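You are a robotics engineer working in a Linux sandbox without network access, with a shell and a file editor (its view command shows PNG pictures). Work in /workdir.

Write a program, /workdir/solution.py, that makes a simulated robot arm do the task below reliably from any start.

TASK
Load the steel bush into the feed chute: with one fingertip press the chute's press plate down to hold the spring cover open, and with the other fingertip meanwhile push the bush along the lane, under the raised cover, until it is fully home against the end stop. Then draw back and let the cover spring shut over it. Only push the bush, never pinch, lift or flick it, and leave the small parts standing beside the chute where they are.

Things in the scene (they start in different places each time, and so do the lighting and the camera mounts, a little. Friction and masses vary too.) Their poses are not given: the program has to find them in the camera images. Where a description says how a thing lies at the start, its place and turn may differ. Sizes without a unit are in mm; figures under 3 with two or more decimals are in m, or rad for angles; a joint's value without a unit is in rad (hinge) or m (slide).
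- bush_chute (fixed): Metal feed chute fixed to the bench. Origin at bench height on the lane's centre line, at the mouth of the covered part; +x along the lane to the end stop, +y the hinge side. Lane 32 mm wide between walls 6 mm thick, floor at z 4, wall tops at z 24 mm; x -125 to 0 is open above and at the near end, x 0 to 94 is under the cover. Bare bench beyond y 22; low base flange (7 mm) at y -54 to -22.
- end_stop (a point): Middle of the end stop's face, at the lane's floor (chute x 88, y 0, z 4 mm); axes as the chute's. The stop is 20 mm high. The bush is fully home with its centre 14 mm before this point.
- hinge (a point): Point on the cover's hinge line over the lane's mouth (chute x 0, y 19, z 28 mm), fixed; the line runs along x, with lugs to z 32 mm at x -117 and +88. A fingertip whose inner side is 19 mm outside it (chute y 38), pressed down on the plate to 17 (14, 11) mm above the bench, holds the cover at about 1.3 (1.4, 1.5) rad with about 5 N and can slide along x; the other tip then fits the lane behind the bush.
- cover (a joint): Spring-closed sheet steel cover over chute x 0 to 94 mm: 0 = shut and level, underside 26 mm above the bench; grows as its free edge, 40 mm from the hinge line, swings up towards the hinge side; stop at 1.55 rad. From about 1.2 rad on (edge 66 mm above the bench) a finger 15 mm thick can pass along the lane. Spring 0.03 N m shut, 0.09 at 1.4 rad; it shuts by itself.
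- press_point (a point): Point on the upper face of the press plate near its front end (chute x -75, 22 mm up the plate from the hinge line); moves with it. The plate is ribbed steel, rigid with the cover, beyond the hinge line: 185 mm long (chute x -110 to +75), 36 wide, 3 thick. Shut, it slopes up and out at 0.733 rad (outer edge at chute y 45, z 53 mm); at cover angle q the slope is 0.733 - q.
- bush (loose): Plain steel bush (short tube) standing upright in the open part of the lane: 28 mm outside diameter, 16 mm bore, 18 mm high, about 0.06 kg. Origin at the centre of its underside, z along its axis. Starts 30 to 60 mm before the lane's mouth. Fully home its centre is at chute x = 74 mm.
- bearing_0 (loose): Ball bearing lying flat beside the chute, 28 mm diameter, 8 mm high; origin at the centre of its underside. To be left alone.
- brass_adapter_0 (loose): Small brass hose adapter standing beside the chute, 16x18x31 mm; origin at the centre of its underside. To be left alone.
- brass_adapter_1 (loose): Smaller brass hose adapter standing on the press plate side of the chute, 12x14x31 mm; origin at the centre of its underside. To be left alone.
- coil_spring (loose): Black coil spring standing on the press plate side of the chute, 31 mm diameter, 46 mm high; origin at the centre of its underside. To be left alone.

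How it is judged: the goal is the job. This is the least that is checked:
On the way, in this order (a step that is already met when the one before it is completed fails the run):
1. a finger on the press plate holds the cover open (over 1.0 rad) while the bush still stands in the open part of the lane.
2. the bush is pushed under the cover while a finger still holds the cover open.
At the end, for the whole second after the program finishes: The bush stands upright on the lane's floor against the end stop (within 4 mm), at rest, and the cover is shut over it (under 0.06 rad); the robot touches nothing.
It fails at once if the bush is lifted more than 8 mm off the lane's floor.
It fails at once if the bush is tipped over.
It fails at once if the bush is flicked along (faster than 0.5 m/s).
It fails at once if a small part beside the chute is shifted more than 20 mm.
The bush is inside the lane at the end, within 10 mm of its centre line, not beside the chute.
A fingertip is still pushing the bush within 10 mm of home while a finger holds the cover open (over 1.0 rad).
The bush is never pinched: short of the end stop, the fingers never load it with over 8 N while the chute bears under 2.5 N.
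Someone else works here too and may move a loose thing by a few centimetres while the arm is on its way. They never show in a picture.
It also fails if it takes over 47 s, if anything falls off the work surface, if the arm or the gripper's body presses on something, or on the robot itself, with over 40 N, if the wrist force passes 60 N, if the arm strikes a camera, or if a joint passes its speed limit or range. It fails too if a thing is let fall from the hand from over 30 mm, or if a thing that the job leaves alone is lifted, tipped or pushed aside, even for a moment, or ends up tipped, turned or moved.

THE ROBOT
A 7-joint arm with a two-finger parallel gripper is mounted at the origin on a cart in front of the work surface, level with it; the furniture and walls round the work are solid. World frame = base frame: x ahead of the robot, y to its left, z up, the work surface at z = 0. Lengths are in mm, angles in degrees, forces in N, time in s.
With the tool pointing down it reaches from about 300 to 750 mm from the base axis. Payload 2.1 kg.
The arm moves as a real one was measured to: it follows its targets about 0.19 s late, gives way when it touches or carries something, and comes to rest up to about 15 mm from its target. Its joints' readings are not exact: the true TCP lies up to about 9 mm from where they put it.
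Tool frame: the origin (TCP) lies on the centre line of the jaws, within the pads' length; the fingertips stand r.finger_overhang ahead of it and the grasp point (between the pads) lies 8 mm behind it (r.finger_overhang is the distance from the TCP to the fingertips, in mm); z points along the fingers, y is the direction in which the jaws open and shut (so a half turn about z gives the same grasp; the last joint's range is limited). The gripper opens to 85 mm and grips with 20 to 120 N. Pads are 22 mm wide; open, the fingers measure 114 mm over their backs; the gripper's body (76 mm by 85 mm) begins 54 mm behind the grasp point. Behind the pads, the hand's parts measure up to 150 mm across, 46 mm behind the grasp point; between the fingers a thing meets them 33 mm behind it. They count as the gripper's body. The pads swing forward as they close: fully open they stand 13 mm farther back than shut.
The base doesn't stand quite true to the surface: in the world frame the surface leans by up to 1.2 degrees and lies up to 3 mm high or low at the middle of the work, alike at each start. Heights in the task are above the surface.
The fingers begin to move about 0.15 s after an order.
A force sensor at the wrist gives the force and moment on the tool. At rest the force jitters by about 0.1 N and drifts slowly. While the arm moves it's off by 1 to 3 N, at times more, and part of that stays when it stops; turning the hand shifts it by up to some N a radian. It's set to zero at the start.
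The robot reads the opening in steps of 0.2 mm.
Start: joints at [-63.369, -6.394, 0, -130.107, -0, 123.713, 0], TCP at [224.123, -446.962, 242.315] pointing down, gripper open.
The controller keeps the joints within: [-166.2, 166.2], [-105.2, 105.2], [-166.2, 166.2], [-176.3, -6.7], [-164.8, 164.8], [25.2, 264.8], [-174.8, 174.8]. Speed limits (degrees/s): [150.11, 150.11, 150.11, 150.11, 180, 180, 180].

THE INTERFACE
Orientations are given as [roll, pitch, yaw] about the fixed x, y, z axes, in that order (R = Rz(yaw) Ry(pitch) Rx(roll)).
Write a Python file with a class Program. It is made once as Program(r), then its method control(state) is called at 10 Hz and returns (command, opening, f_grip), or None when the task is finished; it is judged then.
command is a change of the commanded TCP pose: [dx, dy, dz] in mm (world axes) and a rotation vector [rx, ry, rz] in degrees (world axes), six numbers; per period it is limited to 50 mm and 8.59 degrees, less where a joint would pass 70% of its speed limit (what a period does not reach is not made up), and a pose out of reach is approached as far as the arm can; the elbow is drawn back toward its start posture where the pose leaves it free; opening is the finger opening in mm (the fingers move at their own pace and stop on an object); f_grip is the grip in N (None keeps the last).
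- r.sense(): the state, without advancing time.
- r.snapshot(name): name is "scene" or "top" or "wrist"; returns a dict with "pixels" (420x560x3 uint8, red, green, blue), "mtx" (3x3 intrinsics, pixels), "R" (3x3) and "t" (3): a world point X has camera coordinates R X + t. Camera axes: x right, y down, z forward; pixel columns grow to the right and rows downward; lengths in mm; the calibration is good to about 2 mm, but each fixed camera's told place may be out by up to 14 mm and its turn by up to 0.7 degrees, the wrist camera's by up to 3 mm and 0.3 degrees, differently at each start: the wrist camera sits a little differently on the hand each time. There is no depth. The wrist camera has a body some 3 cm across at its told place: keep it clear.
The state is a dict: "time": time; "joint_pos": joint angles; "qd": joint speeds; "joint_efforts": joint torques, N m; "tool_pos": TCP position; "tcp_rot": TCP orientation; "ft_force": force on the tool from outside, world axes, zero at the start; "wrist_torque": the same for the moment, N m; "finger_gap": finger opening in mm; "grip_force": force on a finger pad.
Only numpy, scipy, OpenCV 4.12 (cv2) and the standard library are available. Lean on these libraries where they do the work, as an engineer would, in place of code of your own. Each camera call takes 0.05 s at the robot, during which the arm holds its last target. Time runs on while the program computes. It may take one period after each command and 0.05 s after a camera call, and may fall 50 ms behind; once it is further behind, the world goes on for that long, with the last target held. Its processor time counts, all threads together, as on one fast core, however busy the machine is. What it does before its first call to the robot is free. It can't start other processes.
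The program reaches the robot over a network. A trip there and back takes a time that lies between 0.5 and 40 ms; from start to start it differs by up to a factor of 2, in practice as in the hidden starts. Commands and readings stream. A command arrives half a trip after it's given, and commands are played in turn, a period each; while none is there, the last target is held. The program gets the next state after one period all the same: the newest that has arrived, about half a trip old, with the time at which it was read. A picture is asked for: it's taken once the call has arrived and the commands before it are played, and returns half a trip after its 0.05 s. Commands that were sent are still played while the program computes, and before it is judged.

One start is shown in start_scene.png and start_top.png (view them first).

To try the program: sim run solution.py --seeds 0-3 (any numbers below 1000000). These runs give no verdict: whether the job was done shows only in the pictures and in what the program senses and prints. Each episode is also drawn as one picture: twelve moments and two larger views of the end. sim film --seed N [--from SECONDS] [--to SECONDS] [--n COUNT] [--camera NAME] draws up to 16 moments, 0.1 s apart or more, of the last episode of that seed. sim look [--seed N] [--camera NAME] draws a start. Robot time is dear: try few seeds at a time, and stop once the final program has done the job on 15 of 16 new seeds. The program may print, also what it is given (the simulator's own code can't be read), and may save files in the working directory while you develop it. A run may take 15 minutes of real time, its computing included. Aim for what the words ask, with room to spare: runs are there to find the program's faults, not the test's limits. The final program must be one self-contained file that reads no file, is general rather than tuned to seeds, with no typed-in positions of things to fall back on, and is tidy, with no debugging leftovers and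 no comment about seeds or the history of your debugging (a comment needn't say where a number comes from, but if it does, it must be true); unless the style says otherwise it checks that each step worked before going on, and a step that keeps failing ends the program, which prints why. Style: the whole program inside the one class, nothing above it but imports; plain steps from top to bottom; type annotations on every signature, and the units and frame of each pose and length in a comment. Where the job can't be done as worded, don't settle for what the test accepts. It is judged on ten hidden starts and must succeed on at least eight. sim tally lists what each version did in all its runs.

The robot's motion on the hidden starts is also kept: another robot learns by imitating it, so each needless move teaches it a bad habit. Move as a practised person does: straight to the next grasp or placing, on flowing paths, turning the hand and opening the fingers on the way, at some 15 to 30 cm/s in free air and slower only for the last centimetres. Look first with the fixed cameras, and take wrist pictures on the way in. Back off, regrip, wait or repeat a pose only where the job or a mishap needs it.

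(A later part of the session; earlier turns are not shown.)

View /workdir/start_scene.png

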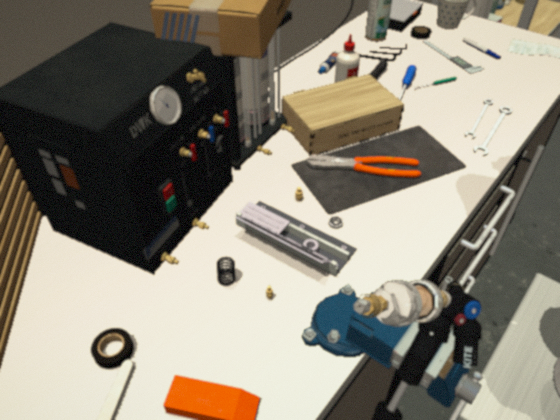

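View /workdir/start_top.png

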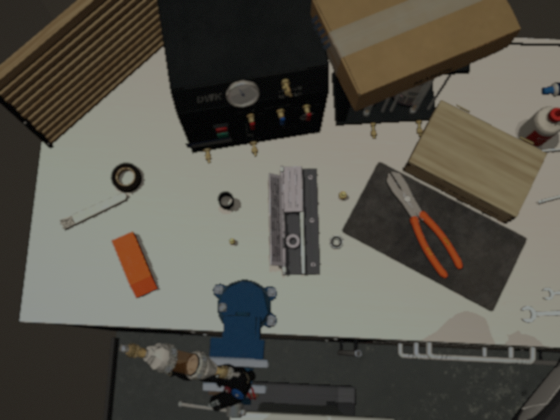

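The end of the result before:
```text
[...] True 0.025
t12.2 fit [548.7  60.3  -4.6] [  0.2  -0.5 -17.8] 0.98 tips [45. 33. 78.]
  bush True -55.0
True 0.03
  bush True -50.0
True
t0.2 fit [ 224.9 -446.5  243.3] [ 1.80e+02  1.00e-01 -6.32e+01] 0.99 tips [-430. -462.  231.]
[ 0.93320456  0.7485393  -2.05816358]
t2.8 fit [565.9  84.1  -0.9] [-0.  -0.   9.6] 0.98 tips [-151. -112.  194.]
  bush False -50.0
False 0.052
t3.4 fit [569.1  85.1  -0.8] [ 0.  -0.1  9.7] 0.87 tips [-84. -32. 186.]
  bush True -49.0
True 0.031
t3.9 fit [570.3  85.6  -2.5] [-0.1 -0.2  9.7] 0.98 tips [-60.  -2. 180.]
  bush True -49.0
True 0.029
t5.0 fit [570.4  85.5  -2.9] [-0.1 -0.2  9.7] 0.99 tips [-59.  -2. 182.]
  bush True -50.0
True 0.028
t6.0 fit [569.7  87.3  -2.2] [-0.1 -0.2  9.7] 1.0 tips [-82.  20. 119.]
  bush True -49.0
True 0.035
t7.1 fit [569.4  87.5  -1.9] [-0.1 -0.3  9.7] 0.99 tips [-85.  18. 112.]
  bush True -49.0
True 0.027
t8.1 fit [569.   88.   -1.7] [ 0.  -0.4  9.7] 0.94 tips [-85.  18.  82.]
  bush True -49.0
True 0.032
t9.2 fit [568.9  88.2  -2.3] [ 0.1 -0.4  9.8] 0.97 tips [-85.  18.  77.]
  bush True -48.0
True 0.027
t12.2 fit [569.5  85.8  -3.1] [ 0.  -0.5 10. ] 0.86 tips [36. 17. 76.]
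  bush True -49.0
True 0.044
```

```bash
cd /workdir; cat > show.py <<'E'
import pickle,sys,numpy as np
np.set_printoptions(precision=1,suppress=True,linewidth=200,sign=' ')
d=pickle.load(open(f'data/{sys.argv[1]}.pk','rb'));pv=None
for st,t,f,tr,cpu,sent in d['log']:
    v=0 if pv is None else np.linalg.norm(st['tool_pos']-pv['tool_pos'])/(st['time']-pv['time']+1e-9);pv=st
    print(f"{st['time']:.2f} v{v:4.0f}",t,f,tr,st['finger_gap'].__round__(1),round(cpu,2))
E
cat solution.py wrap.txt > dev.py; sim run dev.py --seeds 0-1
```

```text
seed 0: ran (11.28 s, 0.12 s of it while the program computed)
  peaks (forces smoothed over 0.04 s; joint_speed as a share of its limit): {'wrist_N': 31.96, 'joint_speed': 0.18}
  printed:
      bush True -41.0
    t0.0 fit [ 226.5 -447.7  242.7] [-1.80e+02  1.00e-01 -6.32e+01] 1.0 tips [-409. -523.  231.]
    t2.7 fit [562.3 114.4  -1.7] [-0.  -0.1  7.1] 0.95 tips [-72. -25. 177.]
      bush True -40.0
    t3.2 fit [562.7 116.3  -2.6] [-0.  -0.2  7.3] 0.99 tips [-68.  22. 137.]
      bush True -39.0
    t3.6 fit [561.7 117.3  -2.1] [ 0.1 -0.2  7.2] 0.95 tips [-73.  17.  94.]
      bush True -40.0
    Stopped: the bush did not reach the end stop.
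    shift [ 1.8  2.4 -1. ]
    r562_117
seed 1: ran (9.9 s, 0.14 s of it while the program computed)
  peaks (forces smoothed over 0.04 s; joint_speed as a share of its limit): {'wrist_N': 18.96, 'joint_speed': 0.18}
  printed:
      bush True -52.0
    t0.0 fit [ 223.6 -448.7  242.3] [-1.80e+02  1.00e-01 -6.32e+01] 0.99 tips [-513. -421.  231.]
    t2.7 fit [556.1 110.6  -1.1] [ 0.  -0.  20.8] 0.99 tips [-92.  -1. 177.]
      bush True -51.0
    t3.2 fit [556.4 112.1  -1.9] [ 0.  -0.  20.9] 0.97 tips [-87.  37. 137.]
      bush True -51.0
    t3.5 fit [555.6 112.8  -1.6] [ 0.1 -0.1 20.8] 0.92 tips [-88.  22. 102.]
      bush True -51.0
    t6.8 halt [23.5 19.7 15. ] [-16.6   4.2   3.1]
    Stopped: the bush did not reach the end stop.
    shift [-1.2  1.8 -0.8]
    r556_113
seed 0 drawn, picture: /workdir/pics/film_10_0.png
seed 1 drawn, picture: /workdir/pics/film_10_1.png
2 run
```

```bash
cd /workdir; python3 show.py r562_117; python3 show.py r556_113 | tail -70
```

View /workdir/pics/film_10_1.png

```text
0.00 v   0 [-409.4 -522.8  231.3] [ 0.  0.  0.] [ 0.  0.  0.] 85.5 0.56
0.33 v   0 [-409.4 -522.8  231.3] [ 0.   0.1  0.1] [ 0.  0.  0.] 85.5 0.0
0.42 v  10 [-408.8 -522.1  230.8] [-1.  -0.4  0.8] [ 0.  0.  0.] 79.9 0.0
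0.53 v  60 [-404.9 -518.2  228.5] [-1.  -0.7 -1. ] [ 0.  0.  0.] 66.2 0.0
0.62 v 138 [-395.8 -508.4  225.1] [-1.9 -0.4 -0.7] [ 0.  0.  0.] 51.5 0.0
0.72 v 220 [-381.7 -491.9  221.9] [-2.3 -2.2 -0.4] [ 0.  0.  0.] 36.4 0.0
0.82 v 284 [-363.5 -470.1  219.8] [-1.6 -0.9  0.2] [ 0.  0.  0.] 35.0 0.0
0.93 v 310 [-344.3 -445.7  218.6] [-0.4 -0.6 -1.4] [ 0.  0.  0.] 35.0 0.0
1.02 v 308 [-326.4 -420.7  217.6] [ 2.   0.9  0.1] [ 0.  0.  0.] 35.0 0.0
1.12 v 296 [-310.  -396.2  216.3] [-0.3  1.  -0.1] [ 0.  0.  0.] 35.0 0.0
1.23 v 287 [-294.2 -372.3  214.6] [ 0.1  0.5 -0.2] [ 0.  0.  0.] 35.0 0.0
1.32 v 283 [-278.6 -348.8  212.6] [-1.6  0.5 -0.5] [ 0.  0.  0.] 35.0 0.0
1.43 v 283 [-262.8 -325.4  210.4] [-0.4 -0.5 -2. ] [ 0.  0.  0.] 35.0 0.0
1.52 v 283 [-246.8 -302.1  208.3] [-1.1  1.1  0.3] [ 0.  0.  0.] 35.0 0.0
1.62 v 282 [-230.9 -278.9  206.2] [-0.1  1.1  1.1] [ 0.  0.  0.] 35.0 0.0
1.73 v 278 [-215.7 -255.7  205.1] [ 0.3  0.9 -0.5] [ 0.  0.  0.] 35.0 0.0
1.82 v 273 [-201.4 -232.5  204.2] [-0.5  0.3  0.4] [ 0.  0.  0.] 35.0 0.0
1.93 v 269 [-188.  -209.3  202.1] [ 0.6  0.4  0.1] [ 0.  0.  0.] 35.0 0.0
2.02 v 269 [-174.1 -186.5  200. ] [ 0.   0.1 -0.6] [ 0.  0.  0.] 35.0 0.0
2.12 v 277 [-158.8 -163.4  198.1] [-1.9  0.4  0.5] [ 0.  0.  0.] 35.0 0.0
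2.23 v 287 [-142.8 -139.6  196.4] [-1.7 -0.5  0.6] [ 0.  0.  0.] 35.0 0.0
2.33 v 286 [-126.6 -116.   194.6] [-0.5  1.4  0.9] [ 0.  0.  0.] 35.0 0.0
2.42 v 278 [-110.7  -93.3  192.8] [-0.6  0.1 -0.9] [ 0.  0.  0.] 35.0 0.0
2.52 v 267 [-95.8 -71.3 190. ] [-2.  -0.2  0.2] [ 0.  0.  0.] 35.0 0.0
2.62 v 242 [-84.1 -50.7 185. ] [-0.  -0.3  0.4] [ 0.  0.  0.] 35.0 0.0
2.73 v 214 [-71.  -25.  179.1] [ 0.6  0.9 -1.1] [ 1.  -0.8  0.1] 35.0 0.09
2.88 v 186 [-68.   -1.9 163.8] [-0.7 -0.2 -0.5] [ 2.  -1.2  0.5] 35.0 0.0
2.98 v 133 [-67.6   8.5 155.4] [-0.6 -0.2  0.2] [ 3.  -0.9  0.2] 35.0 0.0
3.08 v 116 [-67.3  16.6 147.1] [-0.6  1.   0.9] [ 3.6 -0.6 -0.5] 35.0 0.0
3.17 v 113 [-68.5  20.4 138.2] [-1.1  0.2 -0.4] [ 4.  -0.7 -0.6] 35.0 0.05
3.33 v 115 [-70.9  22.3 121.2] [-0.4 -0.9 -0.6] [ 4.1 -0.7 -0.7] 35.0 0.0
3.42 v  99 [-72.1  20.6 111.5] [-1.5 -0.1  0.4] [ 4.  -0.8 -1.3] 35.0 0.0
3.52 v  93 [-72.8  18.4 102.5] [-0.5 -0.4 -0.5] [ 3.6 -0.5 -1.8] 35.0 0.0
3.62 v  90 [-72.5  15.9  93.1] [-1.5 -0.6 -1. ] [ 3.3  0.  -1.6] 35.0 0.04
3.78 v  79 [-73.3  16.1  80.7] [-1.  -0.6  0.2] [ 3.1  0.5 -1.4] 35.0 0.0
3.88 v  56 [-73.3  17.2  75.2] [-0.6 -0.3 -0.1] [ 3.   0.8 -1.5] 35.0 0.0
3.98 v  52 [-73.2  18.1  70.1] [-1.3 -0.   0.5] [ 2.8  1.  -1.7] 35.0 0.0
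4.08 v  56 [-73.4  19.1  64.6] [-0.8 -0.8  0.2] [ 2.7  1.  -1.6] 35.0 0.0
4.18 v  60 [-73.9  19.9  58.7] [-0.8 -1.   0.1] [ 2.6  0.9 -1.5] 35.0 0.0
4.28 v  60 [-74.5  20.4  52.7] [-0.9 -0.2  0.1] [ 2.6  0.7 -1.4] 35.0 0.0
4.38 v  50 [-74.4  20.6  47.6] [-1.8  0.5  1.5] [ 2.4  0.6 -1.3] 35.0 0.0
4.48 v  41 [-74.1  20.6  43.6] [-1.1  0.4  1.8] [ 2.2  0.4 -1.5] 35.0 0.0
4.58 v  39 [-73.9  20.9  39.7] [-1.   0.4  2.3] [ 2.   0.1 -2.1] 35.0 0.0
4.68 v  42 [-73.8  21.5  35.6] [-1.6  0.2  3.1] [ 1.7 -0.3 -2.9] 35.0 0.0
4.78 v  47 [-73.8  22.5  31. ] [-1.2  0.6  2.6] [ 1.5 -1.  -3.8] 35.0 0.0
4.88 v  48 [-73.8  22.6  26.1] [-0.8  0.4  3.8] [ 1.3 -1.6 -4.8] 35.0 0.0
4.98 v  42 [-73.8  21.9  22. ] [-0.5  0.5  4.1] [ 1.  -2.1 -5.7] 35.0 0.0
5.08 v  34 [-73.8  20.7  18.8] [-1.1  0.3  3.7] [ 0.8 -2.3 -6.5] 35.0 0.0
5.18 v  22 [-73.9  19.6  16.9] [-1.4  0.   4.2] [ 0.5 -2.3 -7.2] 35.0 0.0
5.28 v  11 [-73.9  18.9  16. ] [-1.3  0.5  4.4] [ 0.4 -2.  -7.7] 35.0 0.0
5.38 v   5 [-73.7  18.6  15.7] [-2.7  0.7  4.8] [ 0.8 -1.6 -8.1] 35.0 0.0
5.48 v   8 [-73.2  18.6  15.1] [-4.2  0.6  4.6] [ 1.8 -1.1 -8.4] 35.0 0.0
5.58 v  27 [-70.8  19.4  14.2] [-4.7  1.3  4.1] [ 2.8 -0.8 -8.4] 35.0 0.0
5.68 v  55 [-65.6  20.7  13. ] [-3.9  2.   3.8] [ 3.8 -0.7 -8.2] 35.0 0.0
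5.78 v  78 [-57.9  21.9  11.8] [-4.4  0.7  3.6] [ 4.8 -1.  -7.6] 35.0 0.0
5.88 v  86 [-49.4  22.4  10.9] [-4.3  1.   3.4] [ 5.8 -1.4 -6.8] 35.0 0.0
5.98 v  88 [-40.6  22.4  10.4] [-3.5  2.1  2.9] [ 6.8 -1.8 -5.9] 35.0 0.0
6.08 v  89 [-31.7  22.1  10.4] [-3.9  2.7  1.8] [ 7.8 -2.2 -5. ] 35.0 0.0
6.18 v  88 [-22.9  21.7  10.8] [-4.3  2.   2.8] [ 8.6 -2.5 -4.2] 35.0 0.0
6.28 v  88 [-14.1  21.2  11.5] [-5.   2.1  2.2] [ 9.1 -2.8 -3.6] 35.0 0.0
6.38 v  87 [-5.5 20.8 12.4] [-4.2  1.9  2. ] [ 9.3 -3.  -3.2] 35.0 0.0
6.48 v  85 [  2.9  20.5  13.4] [-4.9  1.9  2.2] [ 9.5 -3.1 -3. ] 35.0 0.0
6.58 v  82 [ 11.   20.2  14.2] [-4.8  1.6  2.1] [ 9.5 -3.1 -3.1] 35.0 0.0
6.68 v  79 [ 18.9  19.9  14.8] [-3.1  1.7  2.9] [ 9.4 -3.1 -3.3] 35.0 0.0
6.78 v  74 [ 26.3  19.7  15.1] [-4.5  1.7  2.3] [ 9.5 -3.  -3.5] 35.0 0.0
6.88 v  64 [ 32.7  19.6  15. ] [-3.8  1.9  3.8] [ 9.6 -2.9 -3.8] 35.0 0.0
6.98 v  36 [ 36.2  18.8  14.2] [-9.   0.5  3.4] [10.  -2.5 -3.8] 35.0 0.0
7.08 v  21 [ 36.8  17.4  12.8] [-10.1   0.    3.7] [11.  -1.7 -3.5] 35.0 0.0
7.18 v   4 [ 36.8  17.1  12.5] [-13.3   0.    4.5] [12.  -0.8 -3.2] 35.0 0.0
7.28 v   1 [ 36.8  17.1  12.6] [-15.5  -0.8   4.4] [13.   0.2 -2.8] 35.0 0.0
7.38 v   1 [ 36.8  17.   12.7] [-18.3  -1.5   4.7] [14.   1.2 -2.5] 35.0 0.0
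7.48 v   2 [ 36.9  17.   12.7] [-22.6  -1.8   6.1] [15.   2.2 -2.1] 35.0 0.0
7.58 v   1 [ 36.8  17.   12.8] [-24.6  -2.3   5.4] [15.   3.2 -1.8] 35.0 0.0
7.68 v   1 [ 36.7  17.   12.9] [-28.1  -2.7   5.3] [15.   4.2 -1.5] 35.0 0.0
7.78 v   1 [ 36.6  17.   12.9] [-30.3  -3.    5.2] [15.   5.2 -1.2] 35.0 0.0
7.88 v   1 [ 36.6  17.1  13. ] [-32.3  -3.6   5.7] [15.   6.2 -0.9] 35.0 0.0
7.98 v   0 [ 36.6  17.1  12.9] [-31.5  -4.1   6.3] [15.   7.2 -0.6] 35.0 0.0
8.08 v   1 [ 36.5  17.1  12.9] [-30.5  -4.6   7.4] [15.   8.2 -0.3] 35.0 0.0
8.18 v   1 [ 36.4  17.2  12.8] [-26.7  -5.1   8.1] [15.   9.2 -0. ] 35.0 0.0
8.28 v   2 [ 36.2  17.2  12.7] [-16.1  -5.2   5.5] [ 15.   10.2   0.3] 35.0 0.0
8.38 v   1 [ 36.2  17.2  12.6] [-5.7 -5.5  4. ] [ 15.   10.9   0.7] 35.0 0.0
8.48 v   2 [ 36.1  17.3  12.5] [ 1.1 -5.8  3.6] [ 14.   11.3   1. ] 35.0 0.0
8.58 v  34 [ 34.5  20.2  12.6] [ 0.9 -0.9  2.7] [ 13.   10.6   1.4] 35.0 0.0
8.68 v  92 [ 28.   26.6  12.4] [ 0.5 -2.5  0.6] [ 12.    9.6   1.7] 35.0 0.0
8.78 v 127 [ 15.6  28.9  10.5] [ 1.1 -1.9  0.3] [ 11.    8.6   2.6] 35.0 0.0
8.88 v 115 [  4.1  27.8  10.2] [-1.  -2.  -0.7] [ 10.    7.6   3.6] 35.0 0.0
8.98 v  96 [-4.6 25.5 13.5] [-1.  -2.   0.3] [ 9.   6.6  4.6] 35.0 0.0
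9.08 v  88 [-9.6 23.7 20.5] [-1.9 -2.6  0.1] [ 9.   6.6  4.6] 35.0 0.0
9.18 v  94 [-12.2  22.9  29.4] [-1.2 -0.8 -0.4] [ 9.   6.6  4.6] 35.0 0.0
9.28 v 104 [-13.   23.2  39.8] [-0.7 -1.2  0.2] [ 9.   6.6  4.6] 35.0 0.0
9.38 v 113 [-14.1  23.2  51.1] [-1.1 -1.1  0.5] [ 9.   6.6  4.6] 35.0 0.0
9.48 v 120 [-15.7  23.3  63. ] [-1.5 -0.3  0.4] [ 9.   6.6  4.6] 35.0 0.0
9.58 v 133 [-17.1  23.7  76.2] [-0.4 -0.3 -0.2] [ 9.   6.6  4.6] 35.0 0.0
9.68 v 141 [-18.1  23.9  90.2] [-0.3 -0.5  0.7] [ 9.   6.6  4.6] 35.0 0.0
9.78 v 125 [-19.1  23.9 102.7] [-0.9  0.   0.5] [ 9.   6.6  4.6] 35.0 0.0
9.88 v  90 [-20.3  23.9 111.6] [-1.3 -0.4  0.5] [ 9.   6.6  4.6] 35.0 0.0
9.98 v  45 [-21.4  23.9 115.9] [-1.5  0.2  0.3] [ 9.   6.6  4.6] 35.0 0.0
1.54 v 278 [-308.1 -248.   208.3] [ 0.1  0.6  0.5] [ 0.  0.  0.] 35.0 0.0
1.64 v 278 [-287.5 -229.5  206.2] [-0.   2.8 -1. ] [ 0.  0.  0.] 35.0 0.0
1.74 v 276 [-267.3 -210.9  204.4] [-0.3  1.2 -1.3] [ 0.  0.  0.] 35.0 0.0
1.84 v 271 [-247.7 -192.1  203.6] [ 1.   0.7  2.9] [ 0.  0.  0.] 35.0 0.0
1.94 v 267 [-229.1 -173.1  202.3] [ 3.   1.3 -0.7] [ 0.  0.  0.] 35.0 0.0
2.04 v 264 [-211. -154.  200.] [-0.1  1.1  0.4] [ 0.  0.  0.] 35.0 0.0
2.14 v 268 [-192.  -135.3  197.9] [ 1.4  2.6 -0.5] [ 0.  0.  0.] 35.0 0.0
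2.24 v 275 [-171.9 -116.5  196. ] [ 2.8  0.9 -1.1] [ 0.  0.  0.] 35.0 0.0
2.34 v 282 [-151.1  -97.5  194.3] [ 0.7  1.4  0.6] [ 0.  0.  0.] 35.0 0.0
2.44 v 278 [-130.5  -78.8  192.4] [-0.5 -0.   0.4] [ 0.  0.  0.] 35.0 0.0
2.54 v 261 [-111.6  -61.   189.6] [ 0.9  1.5  0.6] [ 0.  0.  0.] 35.0 0.0
2.64 v 233 [-96.5 -43.9 184.5] [ 2.1  0.9  1.1] [ 0.  0.  0.] 35.0 0.0
2.74 v 202 [-90.9  -0.9 177.7] [ 0.7  0.6  2.4] [ 1.  -1.   0.3] 35.0 0.06
2.90 v 170 [-85.6  20.8 162.8] [ 0.5  1.9 -0.2] [ 2.  -1.5  0.5] 35.0 0.0
3.00 v 112 [-85.   29.  155.2] [-0.   1.   0.1] [ 2.3 -1.3 -0.1] 35.0 0.0
3.10 v 101 [-85.5  34.5 146.7] [ 0.5  0.9 -0. ] [ 2.3 -1.  -1. ] 35.0 0.0
3.20 v 103 [-87.3  35.9 137.7] [ 1.3  1.1 -0.8] [ 2.3 -0.8 -1.2] 35.0 0.04
3.35 v 113 [-88.8  32.1 121.3] [-0.8  0.7 -0.7] [ 2.6 -0.4 -1.5] 35.0 0.0
3.45 v 109 [-88.9  26.9 111.6] [ 0.4  0.9  0.7] [ 3.  -0.3 -2.2] 35.0 0.0
3.55 v 109 [-87.7  20.9 101.8] [ 0.2  0.9 -0.6] [ 3.3  0.2 -2.9] 35.0 0.07
3.70 v 104 [-87.2  16.6  86.8] [ 0.2  0.1 -1. ] [ 3.3  0.9 -2.7] 35.0 0.0
3.80 v  85 [-87.   16.5  78.3] [ 1.1  0.1 -0. ] [ 3.4  1.5 -2.7] 35.0 0.0
3.90 v  78 [-86.5  17.6  70.6] [-0.   1.  -0.4] [ 3.5  1.9 -2.6] 35.0 0.0
4.00 v  73 [-86.   19.3  63.5] [ 0.3  1.  -0.5] [ 3.6  2.  -2. ] 35.0 0.0
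4.10 v  67 [-85.8  20.7  56.9] [ 0.4  1.  -0.2] [ 3.7  1.7 -1.5] 35.0 0.0
4.20 v  58 [-85.8  21.4  51.2] [ 0.2  0.6  1.4] [ 3.8  1.4 -0.9] 35.0 0.0
4.30 v  43 [-85.5  21.5  46.9] [ 0.8  0.9  1.6] [ 3.8  1.  -0.7] 35.0 0.0
4.40 v  35 [-85.3  21.2  43.4] [ 0.3  1.4  2.6] [ 3.7  0.6 -0.9] 35.0 0.0
4.50 v  35 [-85.1  21.1  40. ] [ 0.5  1.7  2.9] [ 3.6  0.3 -1.5] 35.0 0.0
4.60 v  40 [-84.9  21.2  36. ] [ 0.7  1.6  3.2] [ 3.5 -0.1 -2.4] 35.0 0.0
4.70 v  47 [-84.9  22.   31.4] [ 0.7  1.8  2.5] [ 3.4 -0.6 -3.4] 35.0 0.0
4.80 v  50 [-84.9  22.4  26.4] [ 0.6  2.1  3.9] [ 3.3 -1.3 -4.4] 35.0 0.0
4.90 v  43 [-84.9  21.9  22.1] [ 0.7  1.8  3.8] [ 3.2 -1.8 -5.4] 35.0 0.0
5.00 v  34 [-85.   20.8  18.9] [ 0.5  1.4  4.4] [ 3.1 -2.1 -6.2] 35.0 0.0
5.10 v  21 [-85.   19.8  17. ] [ 0.7  1.9  4.1] [ 2.8 -2.1 -6.9] 35.0 0.0
5.20 v  11 [-84.9  19.2  16.1] [-0.7  1.7  4.7] [ 2.7 -2.  -7.5] 35.0 0.0
5.30 v   8 [-84.7  18.7  15.4] [-2.3  1.2  5.2] [ 3.  -1.5 -7.8] 35.0 0.0
5.40 v  12 [-84.   18.6  14.6] [-3.4  1.5  4.4] [ 3.9 -0.8 -8. ] 35.0 0.0
5.50 v  32 [-81.2  19.4  13.5] [-3.7  1.9  3.9] [ 4.9 -0.1 -7.8] 35.0 0.0
5.60 v  60 [-75.4  20.7  12.3] [-3.8  2.9  3.6] [ 5.9  0.4 -7.4] 35.0 0.0
5.70 v  78 [-67.7  21.8  11.2] [-3.8  2.6  2.3] [ 6.9  0.5 -6.7] 35.0 0.0
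5.80 v  88 [-59.   22.5  10.6] [-2.9  2.7  2.4] [ 7.9  0.3 -5.9] 35.0 0.0
5.90 v  92 [-49.8  22.7  10.6] [-3.3  3.4  2.1] [ 8.9  0.1 -5. ] 35.0 0.0
6.00 v  91 [-40.7  22.5  10.8] [-3.9  2.4  2.4] [ 9.8 -0.3 -4.2] 35.0 0.0
6.10 v  89 [-31.8  22.   11.2] [-2.9  3.4  2.1] [10.4 -0.6 -3.5] 35.0 0.0
6.20 v  87 [-23.2  21.3  11.8] [-3.1  3.8  2.3] [10.9 -0.8 -2.9] 35.0 0.0
6.30 v  85 [-14.7  20.7  12.5] [-2.8  2.9  1.6] [11.1 -0.9 -2.6] 35.0 0.0
6.40 v  84 [-6.3 20.3 13.3] [-2.7  3.9  2.6] [11.3 -0.9 -2.4] 35.0 0.0
6.50 v  83 [  1.9  19.9  14. ] [-3.1  2.5  1.8] [11.4 -0.8 -2.4] 35.0 0.0
6.60 v  82 [ 10.   19.7  14.6] [-3.3  3.1  1.9] [11.4 -0.8 -2.5] 35.0 0.0
6.70 v  81 [ 18.1  19.5  15.1] [-4.7  1.9  3. ] [11.4 -0.6 -2.8] 35.0 0.0
6.80 v  54 [ 23.5  19.7  15. ] [-16.6   4.2   3.1] [11.4 -0.6 -2.8] 35.0 0.0
6.90 v   5 [ 23.3  19.7  14.4] [-14.7   4.    4.4] [11.4 -0.6 -2.7] 35.0 0.0
7.00 v   4 [ 23.   19.5  14.2] [-8.8  4.3  4.5] [11.5 -0.5 -2.5] 35.0 0.0
7.10 v   2 [ 22.8  19.5  14.1] [-4.8  4.   4.9] [11.6 -0.4 -2.3] 35.0 0.0
7.20 v   4 [ 22.7  19.2  13.8] [ 2.1  3.   3. ] [10.6 -1.  -2. ] 35.0 0.0
7.30 v  11 [ 22.2  18.7  13. ] [ 4.5  2.3  2.7] [ 9.6 -2.  -1.6] 35.0 0.0
7.40 v  45 [ 17.8  18.6  12.2] [ 4.3  2.6  2.6] [ 8.6 -3.  -1.1] 35.0 0.0
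7.50 v  81 [  9.7  18.8  12.7] [ 3.9  2.8  2.6] [ 7.6 -4.  -0.3] 35.0 0.0
7.60 v  92 [  1.   19.   15.8] [ 3.2  3.5  1.1] [ 6.6 -5.   0.7] 35.0 0.0
7.70 v  89 [-5.2 18.7 22.2] [ 2.1  2.8  1.8] [ 6.6 -5.   0.7] 35.0 0.0
7.80 v  97 [-11.2  15.1  28.8] [-0.4  0.6  1. ] [ 6.6 -5.   0.7] 35.0 0.0
7.90 v  97 [-15.9  11.3  36.5] [ 0.5  0.2  0.3] [ 6.6 -5.   0.7] 35.0 0.0
8.00 v 106 [-19.2   9.7  46.4] [-0.   1.1  0.2] [ 6.6 -5.   0.7] 35.0 0.0
8.10 v 119 [-21.6   9.6  58.1] [-0.2  1.3  0.1] [ 6.6 -5.   0.7] 35.0 0.0
8.20 v 137 [-23.1   9.4  71.8] [ 1.   1.8 -0.9] [ 6.6 -5.   0.7] 35.0 0.0
8.30 v 145 [-24.1   9.1  86.2] [ 0.1  2.1  1.1] [ 6.6 -5.   0.7] 35.0 0.0
8.40 v 128 [-25.2   8.9  99. ] [ 1.   0.4  1.1] [ 6.6 -5.   0.7] 35.0 0.0
8.50 v  91 [-26.4   8.9 108. ] [ 0.6  0.7  0.3] [ 6.6 -5.   0.7] 35.0 0.0
8.60 v  45 [-27.6   9.  112.3] [ 0.4  1.3  0.2] [ 6.6 -5.   0.7] 35.0 0.0
```

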